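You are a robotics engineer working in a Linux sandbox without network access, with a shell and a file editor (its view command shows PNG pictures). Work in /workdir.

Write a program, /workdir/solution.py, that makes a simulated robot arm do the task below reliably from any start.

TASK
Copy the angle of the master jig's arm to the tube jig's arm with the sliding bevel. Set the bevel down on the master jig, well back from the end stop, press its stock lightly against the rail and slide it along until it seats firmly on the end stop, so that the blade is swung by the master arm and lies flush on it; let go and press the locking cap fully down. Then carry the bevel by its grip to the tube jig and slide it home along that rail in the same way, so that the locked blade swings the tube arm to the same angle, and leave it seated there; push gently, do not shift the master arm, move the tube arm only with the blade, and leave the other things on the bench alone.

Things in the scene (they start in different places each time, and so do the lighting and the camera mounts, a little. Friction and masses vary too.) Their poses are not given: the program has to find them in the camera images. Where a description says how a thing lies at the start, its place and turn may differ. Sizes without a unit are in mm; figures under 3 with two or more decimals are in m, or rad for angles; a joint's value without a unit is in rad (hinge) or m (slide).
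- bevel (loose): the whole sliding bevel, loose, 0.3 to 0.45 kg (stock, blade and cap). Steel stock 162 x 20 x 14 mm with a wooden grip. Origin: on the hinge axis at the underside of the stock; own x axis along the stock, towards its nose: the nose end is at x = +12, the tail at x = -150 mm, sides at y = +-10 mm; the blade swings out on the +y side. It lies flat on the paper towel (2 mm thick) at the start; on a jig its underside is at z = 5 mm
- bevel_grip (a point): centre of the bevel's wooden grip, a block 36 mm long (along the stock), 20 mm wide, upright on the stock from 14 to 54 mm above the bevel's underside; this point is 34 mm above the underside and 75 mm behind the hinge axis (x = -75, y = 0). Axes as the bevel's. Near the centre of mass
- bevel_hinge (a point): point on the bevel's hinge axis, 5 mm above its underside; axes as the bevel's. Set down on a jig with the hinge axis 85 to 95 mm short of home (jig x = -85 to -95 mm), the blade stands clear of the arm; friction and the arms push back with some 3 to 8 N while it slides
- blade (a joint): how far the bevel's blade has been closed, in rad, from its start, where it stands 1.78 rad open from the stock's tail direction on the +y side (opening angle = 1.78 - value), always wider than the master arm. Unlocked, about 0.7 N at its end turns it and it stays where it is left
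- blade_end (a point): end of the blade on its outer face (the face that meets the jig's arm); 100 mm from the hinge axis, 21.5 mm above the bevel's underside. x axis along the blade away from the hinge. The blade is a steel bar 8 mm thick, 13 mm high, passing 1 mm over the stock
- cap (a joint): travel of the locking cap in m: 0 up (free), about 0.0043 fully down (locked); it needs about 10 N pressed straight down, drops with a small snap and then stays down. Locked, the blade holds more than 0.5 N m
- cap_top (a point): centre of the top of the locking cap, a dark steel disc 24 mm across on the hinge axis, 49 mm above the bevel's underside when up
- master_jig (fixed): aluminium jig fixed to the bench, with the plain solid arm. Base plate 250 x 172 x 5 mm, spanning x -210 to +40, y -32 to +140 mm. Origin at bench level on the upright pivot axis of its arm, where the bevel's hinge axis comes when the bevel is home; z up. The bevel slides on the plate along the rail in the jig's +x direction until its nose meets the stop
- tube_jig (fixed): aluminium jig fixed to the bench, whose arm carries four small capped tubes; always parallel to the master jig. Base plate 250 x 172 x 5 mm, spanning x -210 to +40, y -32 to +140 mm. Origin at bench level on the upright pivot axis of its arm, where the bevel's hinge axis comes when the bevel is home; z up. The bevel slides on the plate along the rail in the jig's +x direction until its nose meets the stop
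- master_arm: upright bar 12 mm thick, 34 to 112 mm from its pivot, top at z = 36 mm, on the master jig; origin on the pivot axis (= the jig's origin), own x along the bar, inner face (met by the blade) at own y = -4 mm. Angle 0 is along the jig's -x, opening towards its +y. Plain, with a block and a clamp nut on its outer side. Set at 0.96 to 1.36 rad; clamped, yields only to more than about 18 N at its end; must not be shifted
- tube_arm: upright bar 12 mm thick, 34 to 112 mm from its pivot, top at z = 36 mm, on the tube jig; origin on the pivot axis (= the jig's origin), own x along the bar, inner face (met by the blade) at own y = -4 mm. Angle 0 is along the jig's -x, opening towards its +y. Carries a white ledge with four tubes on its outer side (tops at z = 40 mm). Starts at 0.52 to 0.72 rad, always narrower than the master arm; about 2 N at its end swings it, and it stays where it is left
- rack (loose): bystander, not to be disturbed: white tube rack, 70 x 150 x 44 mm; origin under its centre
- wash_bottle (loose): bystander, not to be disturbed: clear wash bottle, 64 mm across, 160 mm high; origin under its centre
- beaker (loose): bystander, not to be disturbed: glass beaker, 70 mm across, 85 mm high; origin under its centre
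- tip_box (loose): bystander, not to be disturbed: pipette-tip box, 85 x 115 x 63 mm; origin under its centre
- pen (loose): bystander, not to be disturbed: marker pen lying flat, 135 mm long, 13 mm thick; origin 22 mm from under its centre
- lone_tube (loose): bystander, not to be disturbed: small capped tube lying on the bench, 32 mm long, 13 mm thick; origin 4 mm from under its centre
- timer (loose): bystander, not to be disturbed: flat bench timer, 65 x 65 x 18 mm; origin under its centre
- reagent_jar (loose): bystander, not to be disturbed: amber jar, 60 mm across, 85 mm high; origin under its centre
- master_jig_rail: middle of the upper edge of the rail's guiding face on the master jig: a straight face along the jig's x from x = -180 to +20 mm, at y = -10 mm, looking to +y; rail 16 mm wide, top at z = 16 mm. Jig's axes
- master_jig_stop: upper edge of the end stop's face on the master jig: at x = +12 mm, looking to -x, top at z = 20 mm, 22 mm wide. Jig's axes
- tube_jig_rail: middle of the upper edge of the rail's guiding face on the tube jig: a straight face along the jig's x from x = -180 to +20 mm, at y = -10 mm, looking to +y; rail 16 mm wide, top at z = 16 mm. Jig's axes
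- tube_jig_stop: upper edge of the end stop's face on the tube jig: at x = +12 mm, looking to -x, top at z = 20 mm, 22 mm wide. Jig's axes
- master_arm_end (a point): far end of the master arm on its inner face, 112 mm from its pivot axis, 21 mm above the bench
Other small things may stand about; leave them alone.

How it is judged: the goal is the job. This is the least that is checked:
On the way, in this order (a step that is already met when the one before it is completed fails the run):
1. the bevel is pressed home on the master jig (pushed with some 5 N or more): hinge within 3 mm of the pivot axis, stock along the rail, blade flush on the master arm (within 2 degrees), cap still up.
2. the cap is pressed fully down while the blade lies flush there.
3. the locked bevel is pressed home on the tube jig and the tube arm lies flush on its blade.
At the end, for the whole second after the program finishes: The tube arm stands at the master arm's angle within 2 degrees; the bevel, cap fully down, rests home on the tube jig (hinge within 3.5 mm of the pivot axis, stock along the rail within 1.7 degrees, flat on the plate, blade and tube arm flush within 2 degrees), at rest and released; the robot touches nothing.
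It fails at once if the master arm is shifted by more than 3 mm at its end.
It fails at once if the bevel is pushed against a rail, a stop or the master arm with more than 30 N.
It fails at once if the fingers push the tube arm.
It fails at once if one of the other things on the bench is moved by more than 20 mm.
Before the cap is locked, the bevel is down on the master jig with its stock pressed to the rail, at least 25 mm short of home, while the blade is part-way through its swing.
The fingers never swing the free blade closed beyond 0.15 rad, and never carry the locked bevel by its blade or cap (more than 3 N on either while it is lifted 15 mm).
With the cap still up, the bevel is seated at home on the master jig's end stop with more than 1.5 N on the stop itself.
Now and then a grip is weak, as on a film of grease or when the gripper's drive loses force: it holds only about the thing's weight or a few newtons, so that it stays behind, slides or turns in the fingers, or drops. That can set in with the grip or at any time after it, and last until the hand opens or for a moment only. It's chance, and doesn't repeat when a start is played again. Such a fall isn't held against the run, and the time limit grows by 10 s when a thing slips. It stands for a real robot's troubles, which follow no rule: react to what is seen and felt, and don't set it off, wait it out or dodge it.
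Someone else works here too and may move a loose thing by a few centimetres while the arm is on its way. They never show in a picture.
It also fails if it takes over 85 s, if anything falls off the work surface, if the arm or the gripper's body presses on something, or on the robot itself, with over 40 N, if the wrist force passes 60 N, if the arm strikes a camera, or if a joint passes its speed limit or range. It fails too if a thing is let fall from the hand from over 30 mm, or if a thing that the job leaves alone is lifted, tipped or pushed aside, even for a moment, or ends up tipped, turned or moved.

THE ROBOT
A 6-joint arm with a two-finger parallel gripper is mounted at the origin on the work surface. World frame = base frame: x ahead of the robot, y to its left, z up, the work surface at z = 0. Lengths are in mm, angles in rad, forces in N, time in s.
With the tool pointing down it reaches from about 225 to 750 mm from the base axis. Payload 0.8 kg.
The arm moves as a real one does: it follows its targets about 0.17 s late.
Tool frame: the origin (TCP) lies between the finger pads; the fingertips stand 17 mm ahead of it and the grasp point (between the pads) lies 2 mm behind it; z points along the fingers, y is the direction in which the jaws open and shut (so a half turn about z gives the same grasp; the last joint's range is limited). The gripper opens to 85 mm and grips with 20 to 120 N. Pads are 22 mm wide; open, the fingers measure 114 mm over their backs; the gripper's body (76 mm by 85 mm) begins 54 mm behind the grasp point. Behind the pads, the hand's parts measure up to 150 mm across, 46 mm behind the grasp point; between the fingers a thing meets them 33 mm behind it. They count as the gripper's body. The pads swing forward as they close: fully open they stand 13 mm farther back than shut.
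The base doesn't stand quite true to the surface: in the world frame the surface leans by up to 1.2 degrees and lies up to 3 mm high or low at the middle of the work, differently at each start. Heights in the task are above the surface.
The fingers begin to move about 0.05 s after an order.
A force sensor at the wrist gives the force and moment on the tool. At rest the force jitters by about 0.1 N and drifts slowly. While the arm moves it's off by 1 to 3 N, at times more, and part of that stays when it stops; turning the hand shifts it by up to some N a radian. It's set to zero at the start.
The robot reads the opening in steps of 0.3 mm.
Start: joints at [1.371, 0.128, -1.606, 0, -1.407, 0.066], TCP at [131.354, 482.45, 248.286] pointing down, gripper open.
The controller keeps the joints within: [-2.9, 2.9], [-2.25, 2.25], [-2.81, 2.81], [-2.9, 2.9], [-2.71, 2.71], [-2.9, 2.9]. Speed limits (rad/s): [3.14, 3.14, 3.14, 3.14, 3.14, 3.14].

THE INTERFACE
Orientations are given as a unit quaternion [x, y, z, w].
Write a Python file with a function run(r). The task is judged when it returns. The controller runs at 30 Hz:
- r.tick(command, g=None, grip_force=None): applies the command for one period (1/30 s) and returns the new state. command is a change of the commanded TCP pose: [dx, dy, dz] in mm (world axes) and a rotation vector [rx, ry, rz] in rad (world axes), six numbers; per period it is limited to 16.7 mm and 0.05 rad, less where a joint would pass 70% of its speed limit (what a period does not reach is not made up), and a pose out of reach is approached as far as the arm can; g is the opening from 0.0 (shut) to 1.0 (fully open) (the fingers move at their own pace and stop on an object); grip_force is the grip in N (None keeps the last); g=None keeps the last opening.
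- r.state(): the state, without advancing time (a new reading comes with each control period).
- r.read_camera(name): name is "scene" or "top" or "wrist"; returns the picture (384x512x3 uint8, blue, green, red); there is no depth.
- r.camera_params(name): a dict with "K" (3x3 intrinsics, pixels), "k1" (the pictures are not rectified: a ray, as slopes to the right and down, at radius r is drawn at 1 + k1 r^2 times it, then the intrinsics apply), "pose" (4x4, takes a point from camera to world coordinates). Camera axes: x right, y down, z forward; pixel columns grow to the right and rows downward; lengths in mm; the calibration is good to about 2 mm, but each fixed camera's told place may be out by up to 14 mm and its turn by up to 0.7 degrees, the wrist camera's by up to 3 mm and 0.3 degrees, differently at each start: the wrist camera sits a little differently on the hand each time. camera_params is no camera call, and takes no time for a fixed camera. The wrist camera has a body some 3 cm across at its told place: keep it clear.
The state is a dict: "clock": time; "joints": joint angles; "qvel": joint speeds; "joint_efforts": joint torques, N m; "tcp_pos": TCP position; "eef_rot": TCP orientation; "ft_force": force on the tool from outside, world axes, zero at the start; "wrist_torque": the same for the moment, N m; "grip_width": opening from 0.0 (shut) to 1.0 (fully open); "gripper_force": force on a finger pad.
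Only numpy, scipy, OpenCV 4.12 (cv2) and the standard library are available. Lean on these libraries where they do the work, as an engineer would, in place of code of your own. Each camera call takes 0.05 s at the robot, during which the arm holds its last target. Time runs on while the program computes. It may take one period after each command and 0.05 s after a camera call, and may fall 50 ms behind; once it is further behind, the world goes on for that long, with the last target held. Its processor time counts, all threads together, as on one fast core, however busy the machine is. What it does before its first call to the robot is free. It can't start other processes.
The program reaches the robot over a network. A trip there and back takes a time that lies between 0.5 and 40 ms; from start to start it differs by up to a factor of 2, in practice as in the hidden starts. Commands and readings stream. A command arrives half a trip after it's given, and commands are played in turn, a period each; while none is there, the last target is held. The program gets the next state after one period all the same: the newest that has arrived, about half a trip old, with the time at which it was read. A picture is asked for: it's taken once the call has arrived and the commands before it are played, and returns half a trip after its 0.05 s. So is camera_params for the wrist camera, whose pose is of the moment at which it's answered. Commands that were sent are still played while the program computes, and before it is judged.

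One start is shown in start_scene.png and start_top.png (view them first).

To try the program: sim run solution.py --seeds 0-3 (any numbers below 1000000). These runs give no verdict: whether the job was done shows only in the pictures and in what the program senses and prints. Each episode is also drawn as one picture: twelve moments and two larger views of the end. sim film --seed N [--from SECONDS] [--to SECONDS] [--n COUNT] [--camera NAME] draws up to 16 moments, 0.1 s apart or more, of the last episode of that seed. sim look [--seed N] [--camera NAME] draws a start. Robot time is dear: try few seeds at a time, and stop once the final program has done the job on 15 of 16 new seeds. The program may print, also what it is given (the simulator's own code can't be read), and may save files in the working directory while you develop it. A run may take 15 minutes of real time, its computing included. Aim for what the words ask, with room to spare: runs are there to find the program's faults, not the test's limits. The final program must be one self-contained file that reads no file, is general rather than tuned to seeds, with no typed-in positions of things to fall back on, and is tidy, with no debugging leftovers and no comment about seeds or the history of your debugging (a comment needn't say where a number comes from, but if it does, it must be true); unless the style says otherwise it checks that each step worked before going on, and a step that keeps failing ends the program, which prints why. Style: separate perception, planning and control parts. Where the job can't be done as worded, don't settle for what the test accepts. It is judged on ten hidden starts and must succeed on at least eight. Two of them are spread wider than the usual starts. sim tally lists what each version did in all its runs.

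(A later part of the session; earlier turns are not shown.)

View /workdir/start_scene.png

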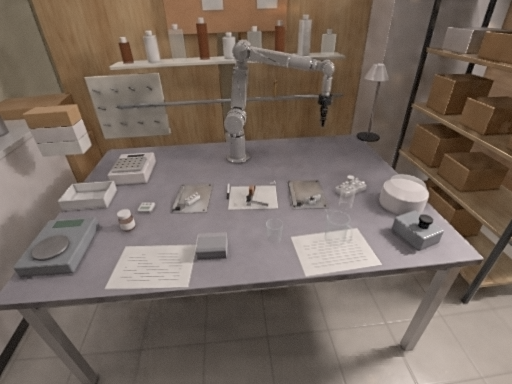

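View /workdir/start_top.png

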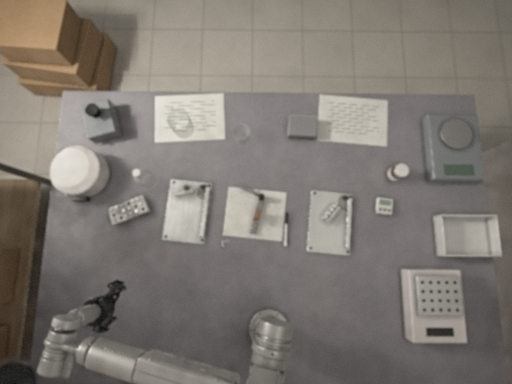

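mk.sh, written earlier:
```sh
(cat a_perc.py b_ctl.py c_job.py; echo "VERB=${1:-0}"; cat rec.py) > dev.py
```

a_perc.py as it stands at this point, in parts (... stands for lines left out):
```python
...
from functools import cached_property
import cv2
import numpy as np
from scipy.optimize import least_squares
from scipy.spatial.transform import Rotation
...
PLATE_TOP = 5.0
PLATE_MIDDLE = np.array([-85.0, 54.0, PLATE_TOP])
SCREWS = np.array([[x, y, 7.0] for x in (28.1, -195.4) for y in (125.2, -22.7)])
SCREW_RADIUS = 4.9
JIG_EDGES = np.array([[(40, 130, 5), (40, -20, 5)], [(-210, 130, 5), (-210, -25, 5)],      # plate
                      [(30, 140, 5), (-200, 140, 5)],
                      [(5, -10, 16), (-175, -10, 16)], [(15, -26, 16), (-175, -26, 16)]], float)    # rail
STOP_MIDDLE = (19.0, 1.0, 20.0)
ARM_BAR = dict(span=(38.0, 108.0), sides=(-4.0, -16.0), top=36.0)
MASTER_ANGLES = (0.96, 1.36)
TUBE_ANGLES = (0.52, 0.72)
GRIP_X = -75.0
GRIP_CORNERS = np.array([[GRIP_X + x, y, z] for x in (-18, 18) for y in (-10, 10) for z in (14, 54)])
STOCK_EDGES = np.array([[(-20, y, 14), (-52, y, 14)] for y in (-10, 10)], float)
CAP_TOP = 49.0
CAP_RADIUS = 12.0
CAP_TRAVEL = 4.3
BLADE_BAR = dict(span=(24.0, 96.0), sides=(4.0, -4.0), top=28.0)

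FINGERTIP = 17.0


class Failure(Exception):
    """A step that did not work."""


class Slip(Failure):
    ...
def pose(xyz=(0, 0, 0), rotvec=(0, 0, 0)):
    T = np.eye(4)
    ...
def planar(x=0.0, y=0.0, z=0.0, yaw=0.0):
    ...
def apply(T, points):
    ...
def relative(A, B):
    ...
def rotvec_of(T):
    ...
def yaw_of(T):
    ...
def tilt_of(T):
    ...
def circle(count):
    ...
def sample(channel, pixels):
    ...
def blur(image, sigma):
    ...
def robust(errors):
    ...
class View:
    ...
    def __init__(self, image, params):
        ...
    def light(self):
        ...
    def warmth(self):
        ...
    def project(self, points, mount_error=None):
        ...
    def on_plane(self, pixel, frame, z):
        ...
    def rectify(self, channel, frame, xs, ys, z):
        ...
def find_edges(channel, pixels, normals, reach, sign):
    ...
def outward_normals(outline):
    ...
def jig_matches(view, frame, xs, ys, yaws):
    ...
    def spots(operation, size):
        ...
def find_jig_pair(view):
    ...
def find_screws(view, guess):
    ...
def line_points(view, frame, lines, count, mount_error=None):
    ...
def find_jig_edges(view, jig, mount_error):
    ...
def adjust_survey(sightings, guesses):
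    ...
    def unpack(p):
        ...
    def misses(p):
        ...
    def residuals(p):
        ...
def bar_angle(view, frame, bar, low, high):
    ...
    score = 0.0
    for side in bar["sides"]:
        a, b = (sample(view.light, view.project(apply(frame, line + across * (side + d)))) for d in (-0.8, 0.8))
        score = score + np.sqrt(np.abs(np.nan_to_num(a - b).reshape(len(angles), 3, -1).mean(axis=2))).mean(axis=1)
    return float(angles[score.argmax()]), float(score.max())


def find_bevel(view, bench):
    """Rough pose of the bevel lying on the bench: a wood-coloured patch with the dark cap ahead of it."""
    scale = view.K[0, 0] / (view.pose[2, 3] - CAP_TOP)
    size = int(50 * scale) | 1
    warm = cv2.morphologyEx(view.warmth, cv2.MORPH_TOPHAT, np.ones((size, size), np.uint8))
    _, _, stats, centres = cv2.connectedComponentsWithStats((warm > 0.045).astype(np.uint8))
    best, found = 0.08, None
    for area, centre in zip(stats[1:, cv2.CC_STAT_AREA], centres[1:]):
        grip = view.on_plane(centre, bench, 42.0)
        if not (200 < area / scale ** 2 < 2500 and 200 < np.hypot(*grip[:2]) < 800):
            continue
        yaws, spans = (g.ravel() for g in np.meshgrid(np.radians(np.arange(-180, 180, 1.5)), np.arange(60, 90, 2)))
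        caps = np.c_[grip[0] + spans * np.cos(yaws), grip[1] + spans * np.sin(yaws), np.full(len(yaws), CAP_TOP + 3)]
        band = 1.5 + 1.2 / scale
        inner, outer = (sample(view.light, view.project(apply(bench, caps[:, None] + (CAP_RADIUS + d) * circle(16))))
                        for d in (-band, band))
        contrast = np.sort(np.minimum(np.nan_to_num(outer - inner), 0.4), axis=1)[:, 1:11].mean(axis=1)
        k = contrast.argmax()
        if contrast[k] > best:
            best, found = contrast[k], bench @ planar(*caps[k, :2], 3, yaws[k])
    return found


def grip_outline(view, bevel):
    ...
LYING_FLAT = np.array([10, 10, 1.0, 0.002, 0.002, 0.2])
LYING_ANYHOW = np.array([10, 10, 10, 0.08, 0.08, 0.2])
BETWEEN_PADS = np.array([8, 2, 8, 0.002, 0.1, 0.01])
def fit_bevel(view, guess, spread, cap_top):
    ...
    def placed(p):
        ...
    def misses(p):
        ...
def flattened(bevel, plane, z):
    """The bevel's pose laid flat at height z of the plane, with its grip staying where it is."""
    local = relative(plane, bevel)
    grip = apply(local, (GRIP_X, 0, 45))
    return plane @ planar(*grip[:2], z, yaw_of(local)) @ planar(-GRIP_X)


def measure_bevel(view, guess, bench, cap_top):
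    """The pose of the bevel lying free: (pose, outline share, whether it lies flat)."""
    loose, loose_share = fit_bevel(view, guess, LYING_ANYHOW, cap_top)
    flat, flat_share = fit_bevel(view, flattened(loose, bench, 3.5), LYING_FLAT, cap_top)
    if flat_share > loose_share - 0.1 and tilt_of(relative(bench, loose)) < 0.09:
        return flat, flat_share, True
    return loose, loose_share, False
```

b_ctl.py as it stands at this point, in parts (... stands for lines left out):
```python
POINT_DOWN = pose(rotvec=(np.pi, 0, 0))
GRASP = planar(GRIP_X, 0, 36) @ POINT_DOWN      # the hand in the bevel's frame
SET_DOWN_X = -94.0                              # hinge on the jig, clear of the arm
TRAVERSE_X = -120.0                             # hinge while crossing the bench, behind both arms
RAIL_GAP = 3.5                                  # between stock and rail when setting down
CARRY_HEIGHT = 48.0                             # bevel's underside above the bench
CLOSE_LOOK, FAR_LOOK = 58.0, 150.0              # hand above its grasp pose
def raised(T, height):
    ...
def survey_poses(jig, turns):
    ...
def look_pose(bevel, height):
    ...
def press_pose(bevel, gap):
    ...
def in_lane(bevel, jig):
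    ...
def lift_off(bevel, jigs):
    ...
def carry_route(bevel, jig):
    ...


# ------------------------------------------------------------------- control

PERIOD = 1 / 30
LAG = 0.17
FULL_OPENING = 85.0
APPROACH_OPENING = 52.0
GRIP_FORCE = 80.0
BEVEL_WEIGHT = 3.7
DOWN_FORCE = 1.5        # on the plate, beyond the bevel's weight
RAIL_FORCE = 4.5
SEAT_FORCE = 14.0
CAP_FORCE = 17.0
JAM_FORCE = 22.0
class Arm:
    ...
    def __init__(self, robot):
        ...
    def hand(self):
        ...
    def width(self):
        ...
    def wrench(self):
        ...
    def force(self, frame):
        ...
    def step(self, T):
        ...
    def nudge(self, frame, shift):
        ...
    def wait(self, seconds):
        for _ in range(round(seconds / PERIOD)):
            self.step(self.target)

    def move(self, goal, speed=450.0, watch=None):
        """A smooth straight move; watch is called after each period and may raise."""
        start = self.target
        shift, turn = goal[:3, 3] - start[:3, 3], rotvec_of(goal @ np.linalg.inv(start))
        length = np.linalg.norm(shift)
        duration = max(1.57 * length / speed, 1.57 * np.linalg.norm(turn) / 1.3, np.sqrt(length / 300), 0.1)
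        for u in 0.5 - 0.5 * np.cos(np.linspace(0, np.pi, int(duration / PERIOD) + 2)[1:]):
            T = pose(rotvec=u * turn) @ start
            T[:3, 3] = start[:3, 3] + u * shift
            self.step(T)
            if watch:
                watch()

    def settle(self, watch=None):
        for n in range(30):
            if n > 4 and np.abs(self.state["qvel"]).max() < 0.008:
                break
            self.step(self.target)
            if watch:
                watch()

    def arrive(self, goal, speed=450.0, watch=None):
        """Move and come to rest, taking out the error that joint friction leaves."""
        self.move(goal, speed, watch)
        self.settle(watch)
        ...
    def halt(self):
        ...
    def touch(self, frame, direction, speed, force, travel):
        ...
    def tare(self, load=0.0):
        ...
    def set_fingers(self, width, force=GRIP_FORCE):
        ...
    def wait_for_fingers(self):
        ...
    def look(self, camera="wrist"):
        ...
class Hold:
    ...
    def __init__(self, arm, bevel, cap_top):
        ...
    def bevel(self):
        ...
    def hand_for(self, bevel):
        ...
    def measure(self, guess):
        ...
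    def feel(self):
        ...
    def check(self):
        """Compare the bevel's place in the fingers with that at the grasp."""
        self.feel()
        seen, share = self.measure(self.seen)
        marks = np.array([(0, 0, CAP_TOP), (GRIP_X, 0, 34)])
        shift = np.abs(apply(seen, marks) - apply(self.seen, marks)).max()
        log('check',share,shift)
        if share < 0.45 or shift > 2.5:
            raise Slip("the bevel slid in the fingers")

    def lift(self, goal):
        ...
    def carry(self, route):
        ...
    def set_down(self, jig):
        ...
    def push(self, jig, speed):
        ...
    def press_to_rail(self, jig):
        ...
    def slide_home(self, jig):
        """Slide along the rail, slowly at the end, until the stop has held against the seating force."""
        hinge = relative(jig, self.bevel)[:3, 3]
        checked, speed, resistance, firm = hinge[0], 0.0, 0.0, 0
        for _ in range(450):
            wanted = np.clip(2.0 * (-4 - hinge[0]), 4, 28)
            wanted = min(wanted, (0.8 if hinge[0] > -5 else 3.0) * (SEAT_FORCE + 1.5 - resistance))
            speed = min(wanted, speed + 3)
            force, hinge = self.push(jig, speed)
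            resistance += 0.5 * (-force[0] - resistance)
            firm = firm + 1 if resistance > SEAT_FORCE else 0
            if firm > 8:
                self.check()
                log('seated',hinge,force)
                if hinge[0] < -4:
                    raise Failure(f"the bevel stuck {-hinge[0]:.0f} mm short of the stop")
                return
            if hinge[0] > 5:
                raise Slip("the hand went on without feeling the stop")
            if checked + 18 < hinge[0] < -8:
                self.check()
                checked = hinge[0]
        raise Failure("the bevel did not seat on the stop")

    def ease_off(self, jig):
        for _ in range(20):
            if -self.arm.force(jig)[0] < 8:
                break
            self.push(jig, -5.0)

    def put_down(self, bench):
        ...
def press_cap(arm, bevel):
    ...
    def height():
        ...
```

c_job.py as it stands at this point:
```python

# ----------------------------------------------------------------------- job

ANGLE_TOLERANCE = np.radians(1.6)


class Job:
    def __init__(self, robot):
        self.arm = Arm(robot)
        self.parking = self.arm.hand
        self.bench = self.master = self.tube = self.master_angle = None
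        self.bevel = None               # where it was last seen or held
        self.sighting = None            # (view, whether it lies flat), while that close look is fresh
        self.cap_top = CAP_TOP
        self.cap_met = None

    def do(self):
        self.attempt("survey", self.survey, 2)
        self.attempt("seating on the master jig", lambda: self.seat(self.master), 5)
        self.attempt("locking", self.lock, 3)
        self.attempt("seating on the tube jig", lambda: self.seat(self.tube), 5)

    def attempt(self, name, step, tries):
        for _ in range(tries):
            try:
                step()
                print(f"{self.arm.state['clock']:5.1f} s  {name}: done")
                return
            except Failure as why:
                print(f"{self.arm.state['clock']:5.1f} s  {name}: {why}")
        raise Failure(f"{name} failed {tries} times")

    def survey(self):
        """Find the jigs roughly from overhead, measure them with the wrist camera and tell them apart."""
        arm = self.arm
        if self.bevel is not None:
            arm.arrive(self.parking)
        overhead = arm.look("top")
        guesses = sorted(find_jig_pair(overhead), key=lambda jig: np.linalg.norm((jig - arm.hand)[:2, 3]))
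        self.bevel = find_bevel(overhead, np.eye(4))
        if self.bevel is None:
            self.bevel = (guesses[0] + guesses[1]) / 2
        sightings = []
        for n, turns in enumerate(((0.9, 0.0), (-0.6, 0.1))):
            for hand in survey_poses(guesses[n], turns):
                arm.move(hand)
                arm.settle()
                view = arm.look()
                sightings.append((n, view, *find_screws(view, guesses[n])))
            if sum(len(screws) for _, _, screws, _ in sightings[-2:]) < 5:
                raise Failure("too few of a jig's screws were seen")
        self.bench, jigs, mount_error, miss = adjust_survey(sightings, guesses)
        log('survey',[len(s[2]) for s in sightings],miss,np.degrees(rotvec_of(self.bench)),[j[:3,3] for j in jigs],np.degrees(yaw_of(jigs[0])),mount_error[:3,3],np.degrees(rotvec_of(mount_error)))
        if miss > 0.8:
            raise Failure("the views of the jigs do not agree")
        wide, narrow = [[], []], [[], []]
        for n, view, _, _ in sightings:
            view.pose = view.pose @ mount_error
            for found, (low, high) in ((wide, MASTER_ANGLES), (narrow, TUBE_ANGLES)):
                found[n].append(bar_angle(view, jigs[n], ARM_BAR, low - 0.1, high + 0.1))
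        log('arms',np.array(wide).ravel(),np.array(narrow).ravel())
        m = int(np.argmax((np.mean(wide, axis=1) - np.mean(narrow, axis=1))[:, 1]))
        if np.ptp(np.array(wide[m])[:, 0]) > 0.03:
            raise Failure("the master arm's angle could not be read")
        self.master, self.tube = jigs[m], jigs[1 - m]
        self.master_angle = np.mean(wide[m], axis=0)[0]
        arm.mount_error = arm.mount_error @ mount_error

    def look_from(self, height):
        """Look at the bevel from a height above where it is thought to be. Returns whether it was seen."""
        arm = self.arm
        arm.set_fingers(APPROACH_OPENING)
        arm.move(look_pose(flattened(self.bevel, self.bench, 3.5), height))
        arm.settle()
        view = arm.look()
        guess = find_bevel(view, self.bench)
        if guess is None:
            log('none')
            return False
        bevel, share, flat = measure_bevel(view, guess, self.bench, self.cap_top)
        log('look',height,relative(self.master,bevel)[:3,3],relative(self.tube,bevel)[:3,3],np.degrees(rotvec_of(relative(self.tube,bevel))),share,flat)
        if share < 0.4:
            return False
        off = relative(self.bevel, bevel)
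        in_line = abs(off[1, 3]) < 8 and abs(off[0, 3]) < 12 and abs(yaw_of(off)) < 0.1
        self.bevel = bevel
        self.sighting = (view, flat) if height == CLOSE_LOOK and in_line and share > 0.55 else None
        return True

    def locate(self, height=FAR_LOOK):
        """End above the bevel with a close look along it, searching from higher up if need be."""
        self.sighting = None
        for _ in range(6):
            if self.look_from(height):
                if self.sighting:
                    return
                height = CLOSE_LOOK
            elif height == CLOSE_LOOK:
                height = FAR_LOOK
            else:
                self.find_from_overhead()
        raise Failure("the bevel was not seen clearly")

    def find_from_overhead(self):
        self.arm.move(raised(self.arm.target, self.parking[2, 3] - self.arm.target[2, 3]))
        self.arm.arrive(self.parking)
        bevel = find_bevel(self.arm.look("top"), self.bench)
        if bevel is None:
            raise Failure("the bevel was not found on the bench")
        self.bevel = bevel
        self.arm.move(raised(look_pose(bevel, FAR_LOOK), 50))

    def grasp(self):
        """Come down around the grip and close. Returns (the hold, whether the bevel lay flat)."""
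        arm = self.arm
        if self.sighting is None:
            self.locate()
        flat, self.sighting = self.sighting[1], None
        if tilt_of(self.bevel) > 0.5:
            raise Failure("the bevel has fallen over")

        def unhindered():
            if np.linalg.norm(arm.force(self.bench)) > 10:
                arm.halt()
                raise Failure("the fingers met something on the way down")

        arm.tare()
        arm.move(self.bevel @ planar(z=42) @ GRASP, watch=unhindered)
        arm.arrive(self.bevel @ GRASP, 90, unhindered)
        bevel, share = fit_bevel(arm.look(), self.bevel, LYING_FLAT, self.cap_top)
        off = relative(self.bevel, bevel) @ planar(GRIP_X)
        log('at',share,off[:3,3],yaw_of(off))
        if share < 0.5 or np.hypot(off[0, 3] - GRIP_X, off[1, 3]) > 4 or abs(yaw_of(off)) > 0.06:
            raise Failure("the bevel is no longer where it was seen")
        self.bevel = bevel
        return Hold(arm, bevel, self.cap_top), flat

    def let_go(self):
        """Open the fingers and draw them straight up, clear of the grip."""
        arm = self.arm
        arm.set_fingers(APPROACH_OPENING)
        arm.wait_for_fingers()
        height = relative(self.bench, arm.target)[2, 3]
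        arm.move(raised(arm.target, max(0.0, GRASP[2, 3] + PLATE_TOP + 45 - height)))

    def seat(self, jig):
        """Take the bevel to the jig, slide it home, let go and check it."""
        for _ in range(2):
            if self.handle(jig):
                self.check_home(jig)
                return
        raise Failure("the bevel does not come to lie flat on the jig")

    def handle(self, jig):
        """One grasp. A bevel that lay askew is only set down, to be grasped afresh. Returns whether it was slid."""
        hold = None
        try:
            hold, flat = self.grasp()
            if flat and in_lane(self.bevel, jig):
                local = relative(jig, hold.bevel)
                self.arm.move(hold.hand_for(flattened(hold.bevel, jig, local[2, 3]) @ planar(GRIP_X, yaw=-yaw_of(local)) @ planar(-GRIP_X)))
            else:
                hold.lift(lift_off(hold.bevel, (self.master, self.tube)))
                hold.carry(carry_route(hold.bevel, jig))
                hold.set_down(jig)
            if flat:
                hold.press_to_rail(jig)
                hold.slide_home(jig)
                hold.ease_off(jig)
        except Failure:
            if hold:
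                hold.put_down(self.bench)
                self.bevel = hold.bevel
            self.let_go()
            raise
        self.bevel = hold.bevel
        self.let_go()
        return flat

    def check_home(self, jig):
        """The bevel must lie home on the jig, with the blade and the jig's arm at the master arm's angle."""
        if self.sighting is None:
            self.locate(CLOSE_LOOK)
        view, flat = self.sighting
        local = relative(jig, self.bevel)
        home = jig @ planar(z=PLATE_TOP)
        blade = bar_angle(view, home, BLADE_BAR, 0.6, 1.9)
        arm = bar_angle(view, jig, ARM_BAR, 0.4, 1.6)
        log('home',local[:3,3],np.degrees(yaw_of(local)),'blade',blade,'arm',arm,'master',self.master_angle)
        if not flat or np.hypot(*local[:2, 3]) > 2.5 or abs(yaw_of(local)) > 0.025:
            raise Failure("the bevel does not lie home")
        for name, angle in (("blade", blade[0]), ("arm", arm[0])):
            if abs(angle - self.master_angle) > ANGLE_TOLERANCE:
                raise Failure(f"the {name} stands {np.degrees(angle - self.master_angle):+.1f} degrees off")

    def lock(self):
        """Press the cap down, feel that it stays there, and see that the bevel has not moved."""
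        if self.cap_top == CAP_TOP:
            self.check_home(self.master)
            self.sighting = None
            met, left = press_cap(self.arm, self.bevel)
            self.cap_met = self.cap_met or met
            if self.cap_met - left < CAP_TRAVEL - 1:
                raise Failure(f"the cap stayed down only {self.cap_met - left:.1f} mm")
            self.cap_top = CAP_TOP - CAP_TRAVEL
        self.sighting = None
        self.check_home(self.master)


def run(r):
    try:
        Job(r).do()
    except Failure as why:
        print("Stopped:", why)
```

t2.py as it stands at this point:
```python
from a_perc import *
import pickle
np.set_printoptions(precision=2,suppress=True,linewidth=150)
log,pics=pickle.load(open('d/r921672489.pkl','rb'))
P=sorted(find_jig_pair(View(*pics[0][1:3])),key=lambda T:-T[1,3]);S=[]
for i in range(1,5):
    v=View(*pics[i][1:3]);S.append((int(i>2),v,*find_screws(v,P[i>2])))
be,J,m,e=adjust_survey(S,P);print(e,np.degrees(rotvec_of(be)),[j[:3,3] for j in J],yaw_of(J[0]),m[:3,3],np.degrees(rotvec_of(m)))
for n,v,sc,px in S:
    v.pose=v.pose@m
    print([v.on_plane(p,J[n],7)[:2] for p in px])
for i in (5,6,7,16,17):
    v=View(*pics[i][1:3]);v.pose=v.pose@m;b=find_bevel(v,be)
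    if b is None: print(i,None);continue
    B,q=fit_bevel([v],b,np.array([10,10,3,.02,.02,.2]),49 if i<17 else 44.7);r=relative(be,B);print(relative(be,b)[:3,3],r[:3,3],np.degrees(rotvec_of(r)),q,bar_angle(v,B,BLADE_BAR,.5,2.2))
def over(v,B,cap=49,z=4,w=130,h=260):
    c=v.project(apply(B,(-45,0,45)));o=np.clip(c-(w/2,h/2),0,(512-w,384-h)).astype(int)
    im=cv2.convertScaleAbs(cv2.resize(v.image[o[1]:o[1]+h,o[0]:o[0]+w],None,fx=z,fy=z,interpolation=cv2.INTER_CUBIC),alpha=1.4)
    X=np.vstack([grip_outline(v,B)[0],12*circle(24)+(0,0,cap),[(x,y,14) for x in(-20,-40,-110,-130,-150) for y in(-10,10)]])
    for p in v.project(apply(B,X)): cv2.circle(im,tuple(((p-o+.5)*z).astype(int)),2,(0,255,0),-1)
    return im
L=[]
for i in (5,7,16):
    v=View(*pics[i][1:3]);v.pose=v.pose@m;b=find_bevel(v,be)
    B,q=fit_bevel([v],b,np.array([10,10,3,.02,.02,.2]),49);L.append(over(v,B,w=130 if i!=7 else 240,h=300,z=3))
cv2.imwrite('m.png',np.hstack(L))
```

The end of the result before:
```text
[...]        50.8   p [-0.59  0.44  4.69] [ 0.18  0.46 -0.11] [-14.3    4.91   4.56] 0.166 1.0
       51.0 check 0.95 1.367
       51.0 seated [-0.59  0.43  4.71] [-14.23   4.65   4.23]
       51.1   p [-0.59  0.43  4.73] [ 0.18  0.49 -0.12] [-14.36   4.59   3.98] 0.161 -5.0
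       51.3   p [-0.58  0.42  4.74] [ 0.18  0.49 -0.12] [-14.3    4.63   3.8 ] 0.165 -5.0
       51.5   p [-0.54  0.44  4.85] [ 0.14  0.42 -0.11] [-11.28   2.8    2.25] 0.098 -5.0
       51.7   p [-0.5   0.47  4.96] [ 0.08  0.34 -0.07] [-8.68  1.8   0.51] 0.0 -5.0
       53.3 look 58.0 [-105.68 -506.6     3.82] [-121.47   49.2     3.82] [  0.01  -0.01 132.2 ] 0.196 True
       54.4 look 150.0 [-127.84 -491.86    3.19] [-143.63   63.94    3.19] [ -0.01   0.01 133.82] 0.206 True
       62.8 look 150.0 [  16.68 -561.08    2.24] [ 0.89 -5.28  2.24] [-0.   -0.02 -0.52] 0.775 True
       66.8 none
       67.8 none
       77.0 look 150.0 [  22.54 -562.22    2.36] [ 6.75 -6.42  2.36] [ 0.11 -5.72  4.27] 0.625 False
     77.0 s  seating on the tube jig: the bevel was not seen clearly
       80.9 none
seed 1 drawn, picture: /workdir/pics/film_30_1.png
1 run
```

```bash
cd /workdir; sim film --seed 1 --from 51 --to 68 --n 8 --camera wrist
```

View /workdir/pics/film_30_1.png

```text
picture: /workdir/pics/part_0_1.png
```

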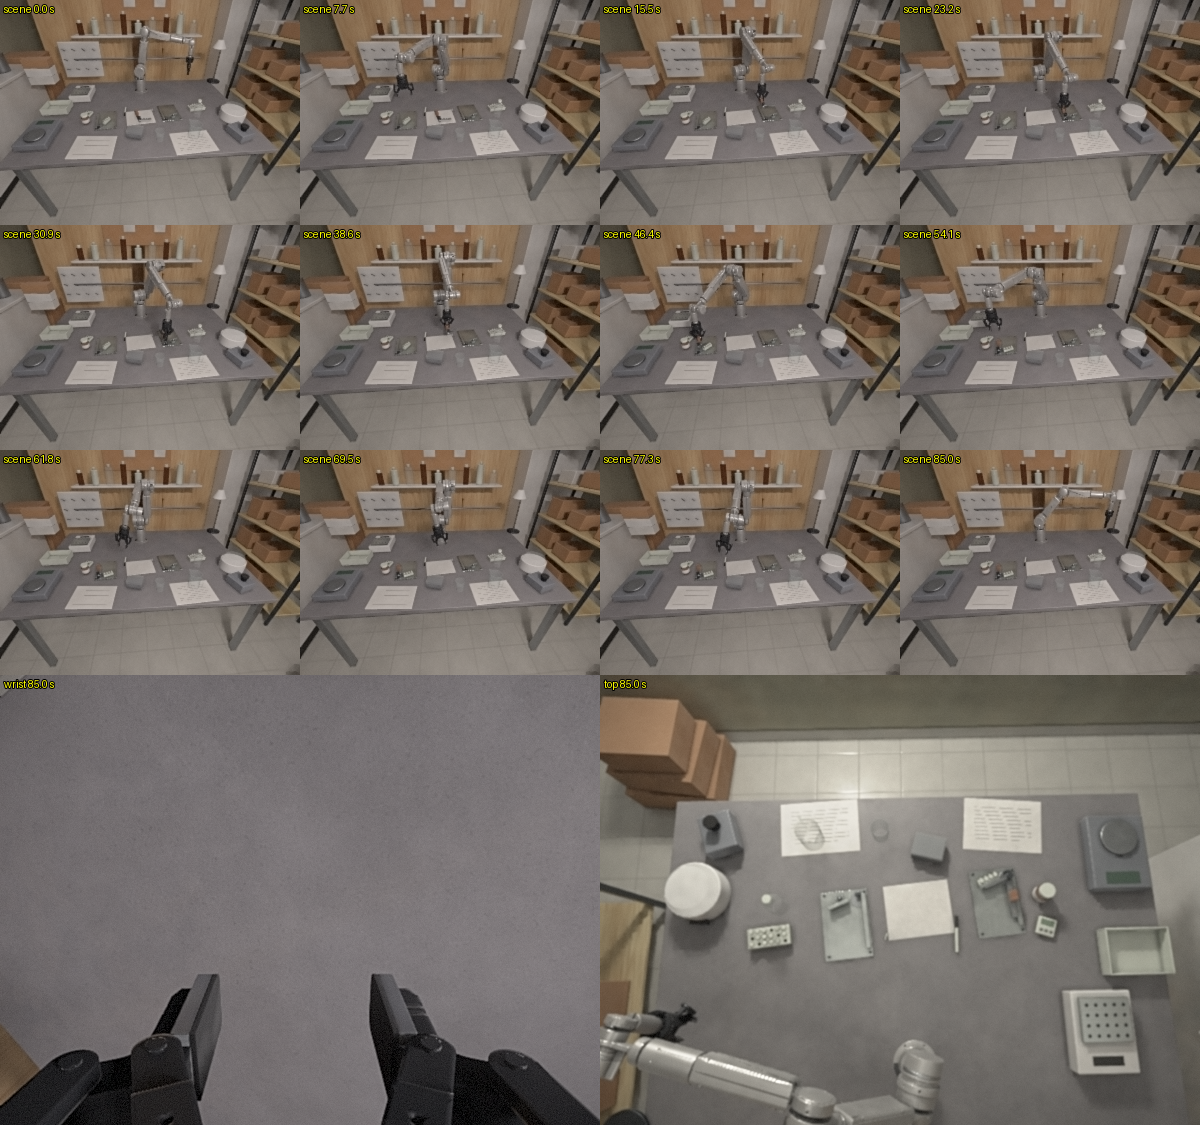

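View /workdir/pics/part_0_1.png

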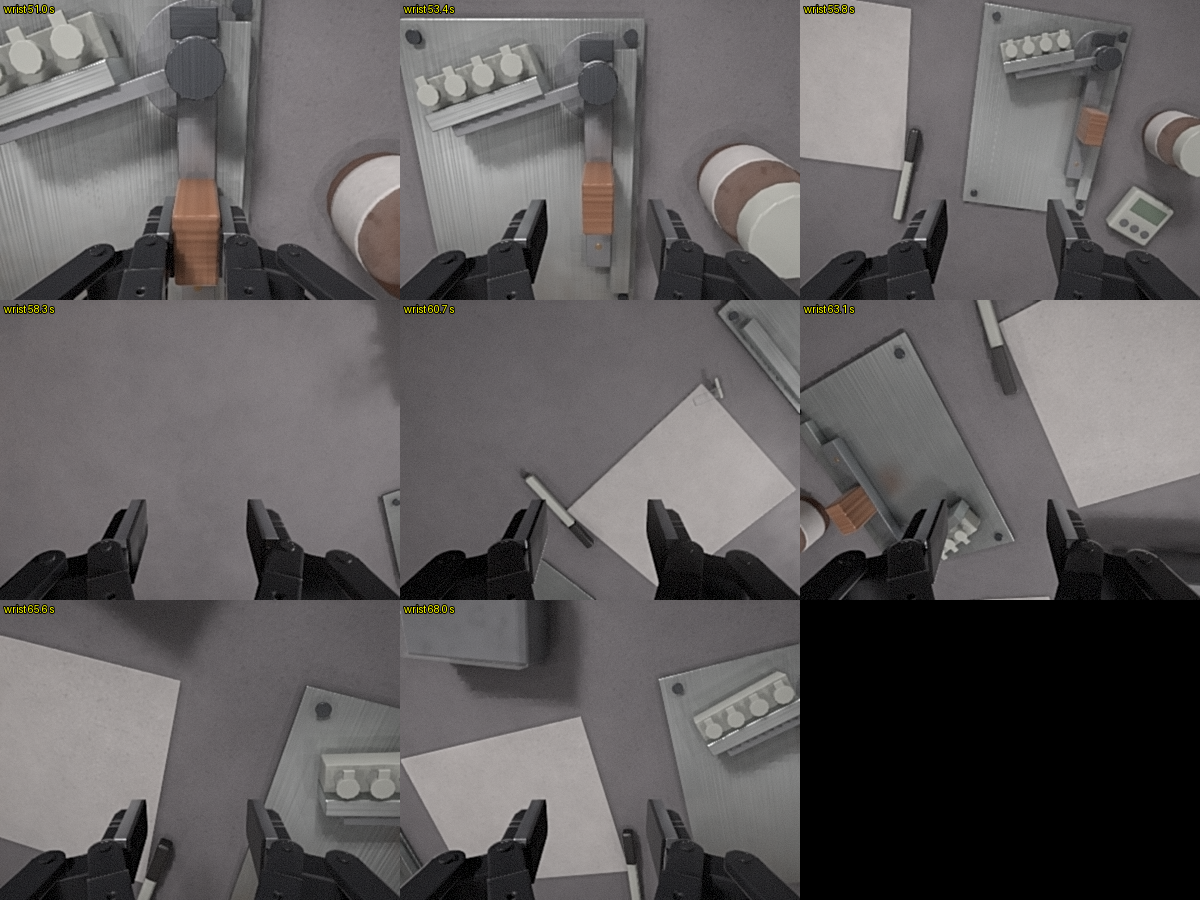

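```bash
cd /workdir; cat > ed.py <<'E'
class F:
    def __init__(s,p): s.p=p;s.s=open(p).read()
    def rep(s,a,b):
        assert s.s.count(a)==1,(s.s.count(a),a)
        s.s=s.s.replace(a,b);open(s.p,'w').write(s.s)
    def between(s,a,b,new):
        i=s.s.index(a);j=s.s.index(b,i) if b else len(s.s);s.s=s.s[:i]+new+s.s[j:];open(s.p,'w').write(s.s)
E
python3 - <<'E'
from ed import F
a,b,c,r=F('a_perc.py'),F('b_ctl.py'),F('c_job.py'),F('rec.py')
a.rep('''def find_bevel(view, bench):
    """Rough pose of the bevel lying on the bench: a wood-coloured patch with the dark cap ahead of it."""''','''def find_bevel(view, bench, heading):
    """Rough pose of the bevel: a wood-coloured patch with the dark cap ahead of it, within 80 degrees of a heading."""''')
a.rep('''        yaws, spans = (g.ravel() for g in np.meshgrid(np.radians(np.arange(-180, 180, 1.5)), np.arange(60, 90, 2)))''',
'''        yaws, spans = (g.ravel() for g in np.meshgrid(heading + np.radians(np.arange(-80, 80)), np.arange(60, 90, 2)))''')
a.rep("best, found = 0.08, None","best, found = 0.03, None")
a.between("def measure_bevel",None,'''def measure_bevel(view, guess, bench, cap_top):
    """The pose of the bevel lying free: (pose, outline share, whether it lies flat)."""
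    bevel, share = fit_bevel(view, guess, LYING_ANYHOW, cap_top)
    local = relative(bench, bevel @ planar(GRIP_X))
    if tilt_of(local) < 0.07 and local[2, 3] < PLATE_TOP + 4:
        return *fit_bevel(view, flattened(bevel, bench, RESTING_HEIGHT), LYING_FLAT, cap_top), True
    return bevel, share, False


def sight_bevel(view, expected, bench, cap_top):
    """Measure the bevel where it is expected or, failing that, wherever it is found in the view."""
    best = measure_bevel(view, expected, bench, cap_top)
    if best[1] < 0.7:
        guess = find_bevel(view, bench, yaw_of(expected))
        if guess is not None:
            best = max(best, measure_bevel(view, guess, bench, cap_top), key=lambda found: found[1])
    return best

''')
a.rep("FINGERTIP = 17.0","RESTING_HEIGHT = 3.5    # of the bevel's underside: between the towel's and the plate's\n\nFINGERTIP = 17.0")
a.rep("bench @ planar(*caps[k, :2], 3, yaws[k])","bench @ planar(*caps[k, :2], RESTING_HEIGHT, yaws[k])")
a.rep("np.full(len(yaws), CAP_TOP + 3)]","np.full(len(yaws), CAP_TOP)]")
b.rep("APPROACH_OPENING = 52.0","APPROACH_OPENING = 46.0")
b.rep('''        duration = max(1.57 * length / speed, 1.57 * np.linalg.norm(turn) / 1.3, np.sqrt(length / 300), 0.1)
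''','''        radius = np.linalg.norm(start[:2, 3] + np.linspace(0, 1, 9)[:, None] * shift[:2], axis=1).min()
        wrist_turn = abs((start[0, 3] * shift[1] - start[1, 3] * shift[0]) / radius ** 2 - turn[2])
        duration = max(np.pi / 2 * max(length / speed, np.linalg.norm(turn) / 1.3, wrist_turn / 1.8),
                       np.sqrt(length / 300), 0.1)
''')
b.rep('''            self.step(self.target)
            if watch:
                watch()

    def arrive''','''            self.step(self.target)
            if watch:
                watch()
        error = relative(self.target, self.hand)
        if np.linalg.norm(error[:3, 3]) > 8 or np.linalg.norm(rotvec_of(error)) > 0.03:
            log('RESYNC',error[:3,3])
            self.target = self.hand     # the controller dropped a part of the move

    def arrive''')
b.between("        marks = np.array([(0, 0, CAP_TOP)","    def lift",'''        marks = np.array([(0, 0, CAP_TOP), (GRIP_X + 18, 0, 14), (GRIP_X - 18, 0, 54)])
        now, then = (apply(self.hand_in_camera @ T, marks) for T in (seen, self.seen))
        across = np.linalg.norm(now[:, :2] * then[:, 2:] / now[:, 2:] - then[:, :2], axis=1).max()
        away = np.abs(now - then)[:, 2].max()
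        log('check',share,across,away)
        if share < 0.4 or across > 1.8 or away > 4:
            raise Slip("the bevel slid in the fingers")

''')
b.rep("np.clip(2.0 * (-4 - hinge[0]), 4, 28)","np.clip(2.2 * (-1.5 - hinge[0]), 6, 30)")
b.rep("(0.8 if hinge[0] > -5 else 3.0) * (SEAT_FORCE + 1.5 - resistance)","(1.0 if hinge[0] > -5 else 3.0) * (SEAT_FORCE + 1.5 - resistance)")
b.rep("self.push(jig, -5.0)","self.push(jig, -7.0)")
c.rep("find_bevel(overhead, np.eye(4))","find_bevel(overhead, np.eye(4), yaw_of(guesses[0]))")
c.rep('''find_bevel(self.arm.look("top"), self.bench)''','''find_bevel(self.arm.look("top"), self.bench, yaw_of(self.master))''')
c.between("        arm.move(look_pose(flattened","        log('look'",'''        expected = flattened(self.bevel, self.bench, RESTING_HEIGHT)
        arm.move(look_pose(expected, height))
        arm.settle()
        view = arm.look()
        bevel, share, flat = sight_bevel(view, expected, self.bench, self.cap_top)
''')
c.rep("off = relative(self.bevel, bevel)\n","off = relative(expected, bevel)\n")
c.rep("share > 0.55","share > 0.5")
r.rep("    f='d/r%d","    finally: f='d/r%d")
E
python3 - <<'E'
import pickle,numpy as np
from scipy.optimize import least_squares
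log,_=pickle.load(open('d/r921672489.pkl','rb'))
q=np.array([s['joints'] for s,_,_ in log]);p=np.array([s['tcp_pos'] for s,_,_ in log]);r=np.hypot(p[:,0],p[:,1])
for sg in(1,-1):
  a2=q[:,1];a3=a2+sg*q[:,2]
  A=np.c_[np.sin(a2),np.cos(a2),np.sin(a3),np.cos(a3),np.ones(len(r))]
  for y in(r,p[:,2]):
    x=np.linalg.lstsq(A,y,rcond=None)[0];print(sg,x.round(1),np.std(A@x-y))
E
sh mk.sh 0; sim run dev.py --seeds 2-5
```

```text
1 [ 42.2 287.5  18.3 192.4 213.7] 2.5626155138357154
1 [-784.7  734.3  128.3  422.2 -294.3] 2.4104134449285244
-1 [394.9 170.1 253.6  99.3  49.4] 2.095982101968227
-1 [  5.7 388.4  -1.1 459.7 -61.5] 0.5127043936228153
seed 2: ran (51.91 s, 0.42 s of it while the program computed)
  peaks (forces smoothed over 0.04 s; joint_speed as a share of its limit): {'wrist_N': 19.76, 'joint_speed': 0.37}
  printed:
       7.7 survey [4, 4, 3, 3] 0.272 [ 0.72 -0.35  0.  ] [array([562.01, 168.59,  -0.77]), array([ 565.41, -369.21,   -7.5 ])] 0.382 [-0.24 -1.58 -0.53] [ 0.06 -0.    0.01]
       7.7 arms [0.86 0.39 0.86 0.46 1.21 1.14 1.21 1.09] [0.6  0.97 0.6  1.22 0.76 0.21 0.82 0.25]
      7.6 s  survey: done
       9.2 look 150.0 [  0.32 331.36  -1.11] [   0.11 -206.49   -1.11] [ 0.29  4.51 -6.42] 0.9 False
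       10.3 look 58.0 [  2.43 331.38   1.84] [   2.21 -206.47    1.84] [-0.    0.04 -6.31] 0.837 True
       11.8 at 0.908 [-75.28   0.09  -0.36] 0.004
       12.4 held 19.182 0.973 [74.44  0.   37.17] [72.2  -0.27 40.69] [-0.04  2.7  -0.23] [-0.96 -0.81  7.16]
       13.1 check 0.933 0.114 0.157
       16.4 check 0.946 0.262 0.236
       17.4 check 0.973 0.247 0.42
       18.6 down [-93.8    3.79   4.49]
       21.2 check 0.947 0.262 0.313
       21.8 check 0.947 0.296 0.455
       22.6 check 0.947 0.269 0.552
       23.2 check 0.95 0.236 0.314
       25.4 check 0.925 0.349 0.131
       25.4 seated [-0.29  0.11  3.75] [-14.7    4.85   4.95]
       27.4 look 58.0 [0.08 0.5  3.78] [  -0.14 -537.35    3.78] [ 0.04  0.04 -0.13] 0.784 True
       27.5 home [0.08 0.5  3.78] -0.127 blade (1.216, 1.086) arm (1.216, 1.253) master 1.212
     27.4 s  seating on the master jig: done
       27.5 home [0.08 0.5  3.78] -0.127 blade (1.216, 1.086) arm (1.216, 1.253) master 1.212
       31.0 cap 68.569 63.791 [-7.11  4.47 17.81]
       31.8 left 63.895
       33.1 look 58.0 [0.18 0.34 3.99] [  -0.04 -537.51    3.99] [ 0.03  0.02 -0.27] 0.776 True
       33.1 home [0.18 0.34 3.99] -0.269 blade (1.216, 1.066) arm (1.212, 1.261) master 1.212
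     33.1 s  locking: done
       34.6 at 0.855 [-75.36   0.16  -0.06] 0.005
       35.2 held 19.182 0.925 [74.59  0.   36.85] [72.24 -0.6  40.04] [-0.    2.87  0.03] [-1.67 -1.27  6.71]
       35.8 check 0.9 0.234 0.602
       40.1 check 0.961 0.299 0.107
       41.1 check 0.95 0.377 0.567
       42.2 down [-93.8    3.86   5.01]
       44.5 check 0.975 0.367 0.789
       45.3 check 0.947 0.355 0.638
       46.0 check 0.947 0.291 0.196
       46.7 check 0.95 0.343 0.553
       48.7 check 0.875 0.278 0.549
       48.7 seated [-0.06 -0.15  4.23] [-14.91   4.55   7.11]
       50.5 look 58.0 [  0.7  538.05   4.66] [0.49 0.2  4.66] [ 0.02  0.04 -0.08] 0.824 True
       50.5 home [0.49 0.2  4.66] -0.081 blade (1.22, 1.106) arm (1.216, 1.241) master 1.212
     50.5 s  seating on the tube jig: done
    REC d/r921767931.pkl
seed 3: ran (52.29 s, 0.4 s of it while the program computed)
  peaks (forces smoothed over 0.04 s; joint_speed as a share of its limit): {'wrist_N': 20.3, 'joint_speed': 0.37}
  printed:
       7.5 survey [4, 4, 4, 3] 0.227 [ 0.34 -1.01  0.  ] [array([527.43, 328.65,  -1.47]), array([ 555.68, -259.06,   -4.48])] 0.717 [ 0.2  -0.2  -0.07] [-0.05  0.17  0.06]
       7.5 arms [0.9  0.53 0.88 0.51 1.22 1.11 1.22 1.13] [0.66 0.99 0.66 1.19 0.82 0.21 0.79 0.2 ]
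      7.4 s  survey: done
       9.2 look 150.0 [-17.74 369.72   2.53] [   3.09 -218.31    2.53] [ 0.07  0.02 -5.81] 0.725 True
       10.2 look 58.0 [-18.22 370.1    1.84] [   2.62 -217.92    1.84] [ 0.02  0.03 -5.49] 0.878 True
       11.8 at 0.919 [-75.25   0.14  -0.7 ] 0.001
       12.4 held 18.891 1.0 [74.51  0.   37.49] [72.33  0.03 40.97] [ 0.01  2.75 -0.13] [-0.72 -1.46  7.36]
       13.0 check 0.986 0.071 0.141
       16.5 check 1.0 0.114 0.382
       17.5 check 0.986 0.228 0.793
       18.7 down [-93.78   3.81   4.24]
       21.1 check 1.0 0.145 0.191
       21.8 check 0.975 0.135 0.21
       22.5 check 0.975 0.172 0.27
       23.2 check 0.925 0.219 0.418
       25.4 check 0.9 0.234 0.861
       25.4 seated [0.05 0.13 3.89] [-14.93   4.41   5.97]
       27.3 look 58.0 [0.32 0.16 3.94] [  21.16 -587.86    3.94] [ 0.03  0.04 -0.07] 0.843 True
       27.3 home [0.32 0.16 3.94] -0.073 blade (1.232, 1.103) arm (1.228, 1.113) master 1.222
     27.3 s  seating on the master jig: done
       27.3 home [0.32 0.16 3.94] -0.073 blade (1.232, 1.103) arm (1.228, 1.113) master 1.222
       30.9 cap 67.733 62.924 [-7.06  3.33 18.61]
       31.6 left 63.038
       32.9 look 58.0 [0.49 0.14 4.43] [  21.33 -587.88    4.43] [ 0.04  0.02 -0.12] 0.784 True
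       32.9 home [0.49 0.14 4.43] -0.121 blade (1.228, 1.077) arm (1.228, 1.121) master 1.222
     32.9 s  locking: done
       34.4 at 0.85 [-74.99   0.06   0.04] 0.003
       35.0 held 18.891 0.875 [74.88  0.   36.74] [72.42 -0.09 40.22] [ 0.01  3.12 -0.12] [-2.07 -0.34  7.76]
       35.6 check 0.987 0.31 0.414
       40.2 check 0.975 0.353 0.306
       41.1 check 0.95 0.254 0.284
       42.4 down [-93.81   3.86   4.21]
       44.8 check 0.975 0.231 0.482
       45.5 check 0.986 0.252 0.453
       46.2 check 0.975 0.237 0.52
       46.9 check 0.95 0.267 0.633
       49.0 check 0.9 0.227 0.452
       49.0 seated [ 0.11 -0.18  3.87] [-14.95   4.6    5.98]
       50.9 look 58.0 [-20.28 587.7    4.08] [ 0.56 -0.32  4.08] [ 0.02  0.03 -0.06] 0.784 True
       50.9 home [ 0.56 -0.32  4.08] -0.064 blade (1.224, 1.081) arm (1.224, 1.344) master 1.222
     50.9 s  seating on the tube jig: done
    REC d/r921766061.pkl
seed 4: ran (51.38 s, 0.44 s of it while the program computed)
  peaks (forces smoothed over 0.04 s; joint_speed as a share of its limit): {'wrist_N': 19.89, 'joint_speed': 0.37}
  printed:
       7.8 survey [4, 4, 3, 4] 0.24 [-0.18  0.81  0.  ] [array([614.95, 285.68,  -2.6 ]), array([ 574.7 , -280.76,   -0.25])] -4.884 [0.15 0.44 0.13] [0.   0.15 0.05]
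       7.8 arms [0.88 0.43 0.88 0.41 1.33 1.   1.33 1.02] [0.56 0.81 0.56 1.1  0.8  0.15 0.8  0.16]
      7.7 s  survey: done
       9.4 look 150.0 [-10.79 368.     3.17] [  -2.7  -199.81    3.17] [ 0.03  0.02 11.76] 0.781 True
       10.4 look 58.0 [-11.15 368.03   2.59] [  -3.07 -199.78    2.59] [ 0.02  0.02 11.76] 0.816 True
       11.9 at 0.986 [-75.85   0.11  -1.42] 0.0
       12.5 held 19.182 0.972 [73.93  0.   37.77] [71.67 -0.17 41.43] [ 0.01  2.84 -0.1 ] [-0.24 -0.89  6.6 ]
       13.1 check 0.973 0.025 0.062
       16.6 check 0.959 0.235 0.512
       17.5 check 0.973 0.135 0.654
       18.7 down [-93.88   3.49   4.14]
       21.1 check 0.932 0.267 0.423
       21.8 check 0.946 0.296 0.377
       22.5 check 0.973 0.256 0.405
       23.2 check 0.959 0.272 0.523
       25.3 check 0.875 0.337 0.543
       25.3 seated [-0.44  0.04  3.84] [-15.25   4.63   6.42]
       27.2 look 58.0 [ 0.12 -0.1   3.99] [   8.2  -567.91    3.99] [-0.03  0.04 -0.13] 0.824 True
       27.2 home [ 0.12 -0.1   3.99] -0.127 blade (1.34, 0.903) arm (1.34, 1.072) master 1.33
     27.2 s  seating on the master jig: done
       27.2 home [ 0.12 -0.1   3.99] -0.127 blade (1.34, 0.903) arm (1.34, 1.072) master 1.33
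       30.3 cap 71.154 66.374 [-6.92  3.76 17.95]
       31.1 left 66.491
       32.5 look 58.0 [ 0.09 -0.15  4.05] [   8.18 -567.97    4.05] [-0.02  0.03 -0.19] 0.824 True
       32.5 home [ 0.09 -0.15  4.05] -0.192 blade (1.34, 0.878) arm (1.336, 1.065) master 1.33
     32.5 s  locking: done
       33.9 at 0.9 [-75.16   0.24   0.07] 0.004
       34.5 held 19.182 0.825 [74.76  0.   36.23] [72.36 -0.26 39.74] [-0.    3.32 -0.16] [-0.76  1.87  7.3 ]
       35.1 check 0.925 0.427 0.285
       39.6 check 0.946 0.305 0.391
       40.5 check 0.925 0.205 0.414
       41.8 down [-93.88   3.52   3.84]
       44.0 check 0.919 0.189 0.452
       44.7 check 0.919 0.169 0.362
       45.4 check 0.932 0.175 0.411
       46.1 check 0.865 0.226 0.366
       48.0 check 0.893 0.299 0.547
       48.0 seated [-0.51 -0.06  3.54] [-15.25   4.37   6.06]
       50.0 look 58.0 [ -8.06 567.73   3.94] [ 0.02 -0.08  3.94] [ 0.03  0.03 -0.14] 0.784 True
       50.0 home [ 0.02 -0.08  3.94] -0.138 blade (1.328, 0.854) arm (1.332, 1.142) master 1.33
     50.0 s  seating on the tube jig: done
    REC d/r921767317.pkl
seed 5: ran (51.76 s, 0.54 s of it while the program computed)
  peaks (forces smoothed over 0.04 s; joint_speed as a share of its limit): {'wrist_N': 19.12, 'joint_speed': 0.37}
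  printed:
       8.0 survey [4, 4, 4, 4] 0.199 [0.97 0.22 0.  ] [array([576.2 , 222.16,  -0.97]), array([ 588.81, -376.54,  -11.21])] 0.294 [-0.07  1.45  0.47] [-0.13  0.02  0.01]
       8.0 arms [0.86 0.46 0.86 0.41 1.04 1.3  1.04 1.18] [0.6  1.25 0.6  1.39 0.82 0.4  0.82 0.34]
      7.9 s  survey: done
       9.5 look 150.0 [ -5.83 359.71   1.93] [   3.74 -239.13    1.93] [0.06 0.03 7.44] 0.825 True
       10.5 look 58.0 [ -5.16 359.95   2.17] [   4.41 -238.89    2.17] [0.04 0.03 7.44] 0.857 True
       12.1 at 0.865 [-75.47   0.13  -0.75] 0.002
       12.6 held 19.182 1.0 [74.27  0.   37.08] [72.07  0.05 40.71] [ 0.02  2.69 -0.19] [-0.79  0.05  6.47]
       13.2 check 0.973 0.145 0.293
       16.6 check 0.975 0.183 0.114
       17.6 check 0.975 0.239 0.315
       18.8 down [-93.89   3.46   4.17]
       21.1 check 0.975 0.18 0.158
       21.8 check 0.975 0.195 0.125
       22.5 check 0.986 0.233 0.526
       23.1 check 0.925 0.22 0.25
       25.5 check 0.9 0.215 0.191
       25.5 seated [0.02 0.35 4.08] [-14.49   4.82   5.64]
       27.4 look 58.0 [0.24 0.38 3.72] [   9.81 -598.46    3.72] [ 0.    0.03 -0.03] 0.824 True
       27.4 home [0.24 0.38 3.72] -0.03 blade (1.048, 1.163) arm (1.048, 1.494) master 1.044
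     27.4 s  seating on the master jig: done
       27.4 home [0.24 0.38 3.72] -0.03 blade (1.048, 1.163) arm (1.048, 1.494) master 1.044
       30.7 cap 70.478 65.705 [-6.34  4.41 17.46]
       31.6 left 65.822
       32.8 look 58.0 [-0.    0.5   3.62] [   9.57 -598.35    3.62] [-0.01  0.03  0.01] 0.843 True
       32.8 home [-0.    0.5   3.62] 0.012 blade (1.044, 1.161) arm (1.048, 1.513) master 1.044
     32.8 s  locking: done
       34.4 at 0.925 [-74.79   0.13   0.53] 0.001
       34.9 held 19.182 0.825 [75.05  0.   35.76] [73.12  0.13 38.66] [ 0.    2.88 -0.33] [-0.42  0.19  6.08]
       35.5 check 0.9 0.121 0.13
       40.1 check 0.925 0.091 0.204
       41.0 check 0.9 0.378 0.768
       42.3 down [-93.87   3.54   3.94]
       44.4 check 0.95 0.136 0.075
       45.1 check 0.95 0.105 0.382
       45.8 check 0.95 0.144 0.168
       46.5 check 0.95 0.119 0.236
       48.5 check 0.85 0.558 0.479
       48.5 seated [-0.29  0.27  3.72] [-15.13   4.37   7.13]
       50.4 look 58.0 [ -9.37 598.86   3.87] [0.21 0.02 3.87] [-0.01  0.02  0.01] 0.784 True
       50.4 home [0.21 0.02 3.87] 0.014 blade (1.04, 1.284) arm (1.044, 1.58) master 1.044
     50.4 s  seating on the tube jig: done
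    REC d/r921766549.pkl
seed 2 drawn, picture: /workdir/pics/film_34_2.png
seed 3 drawn, picture: /workdir/pics/film_34_3.png
seed 4 drawn, picture: /workdir/pics/film_34_4.png
seed 5 drawn, picture: /workdir/pics/film_34_5.png
4 run
```

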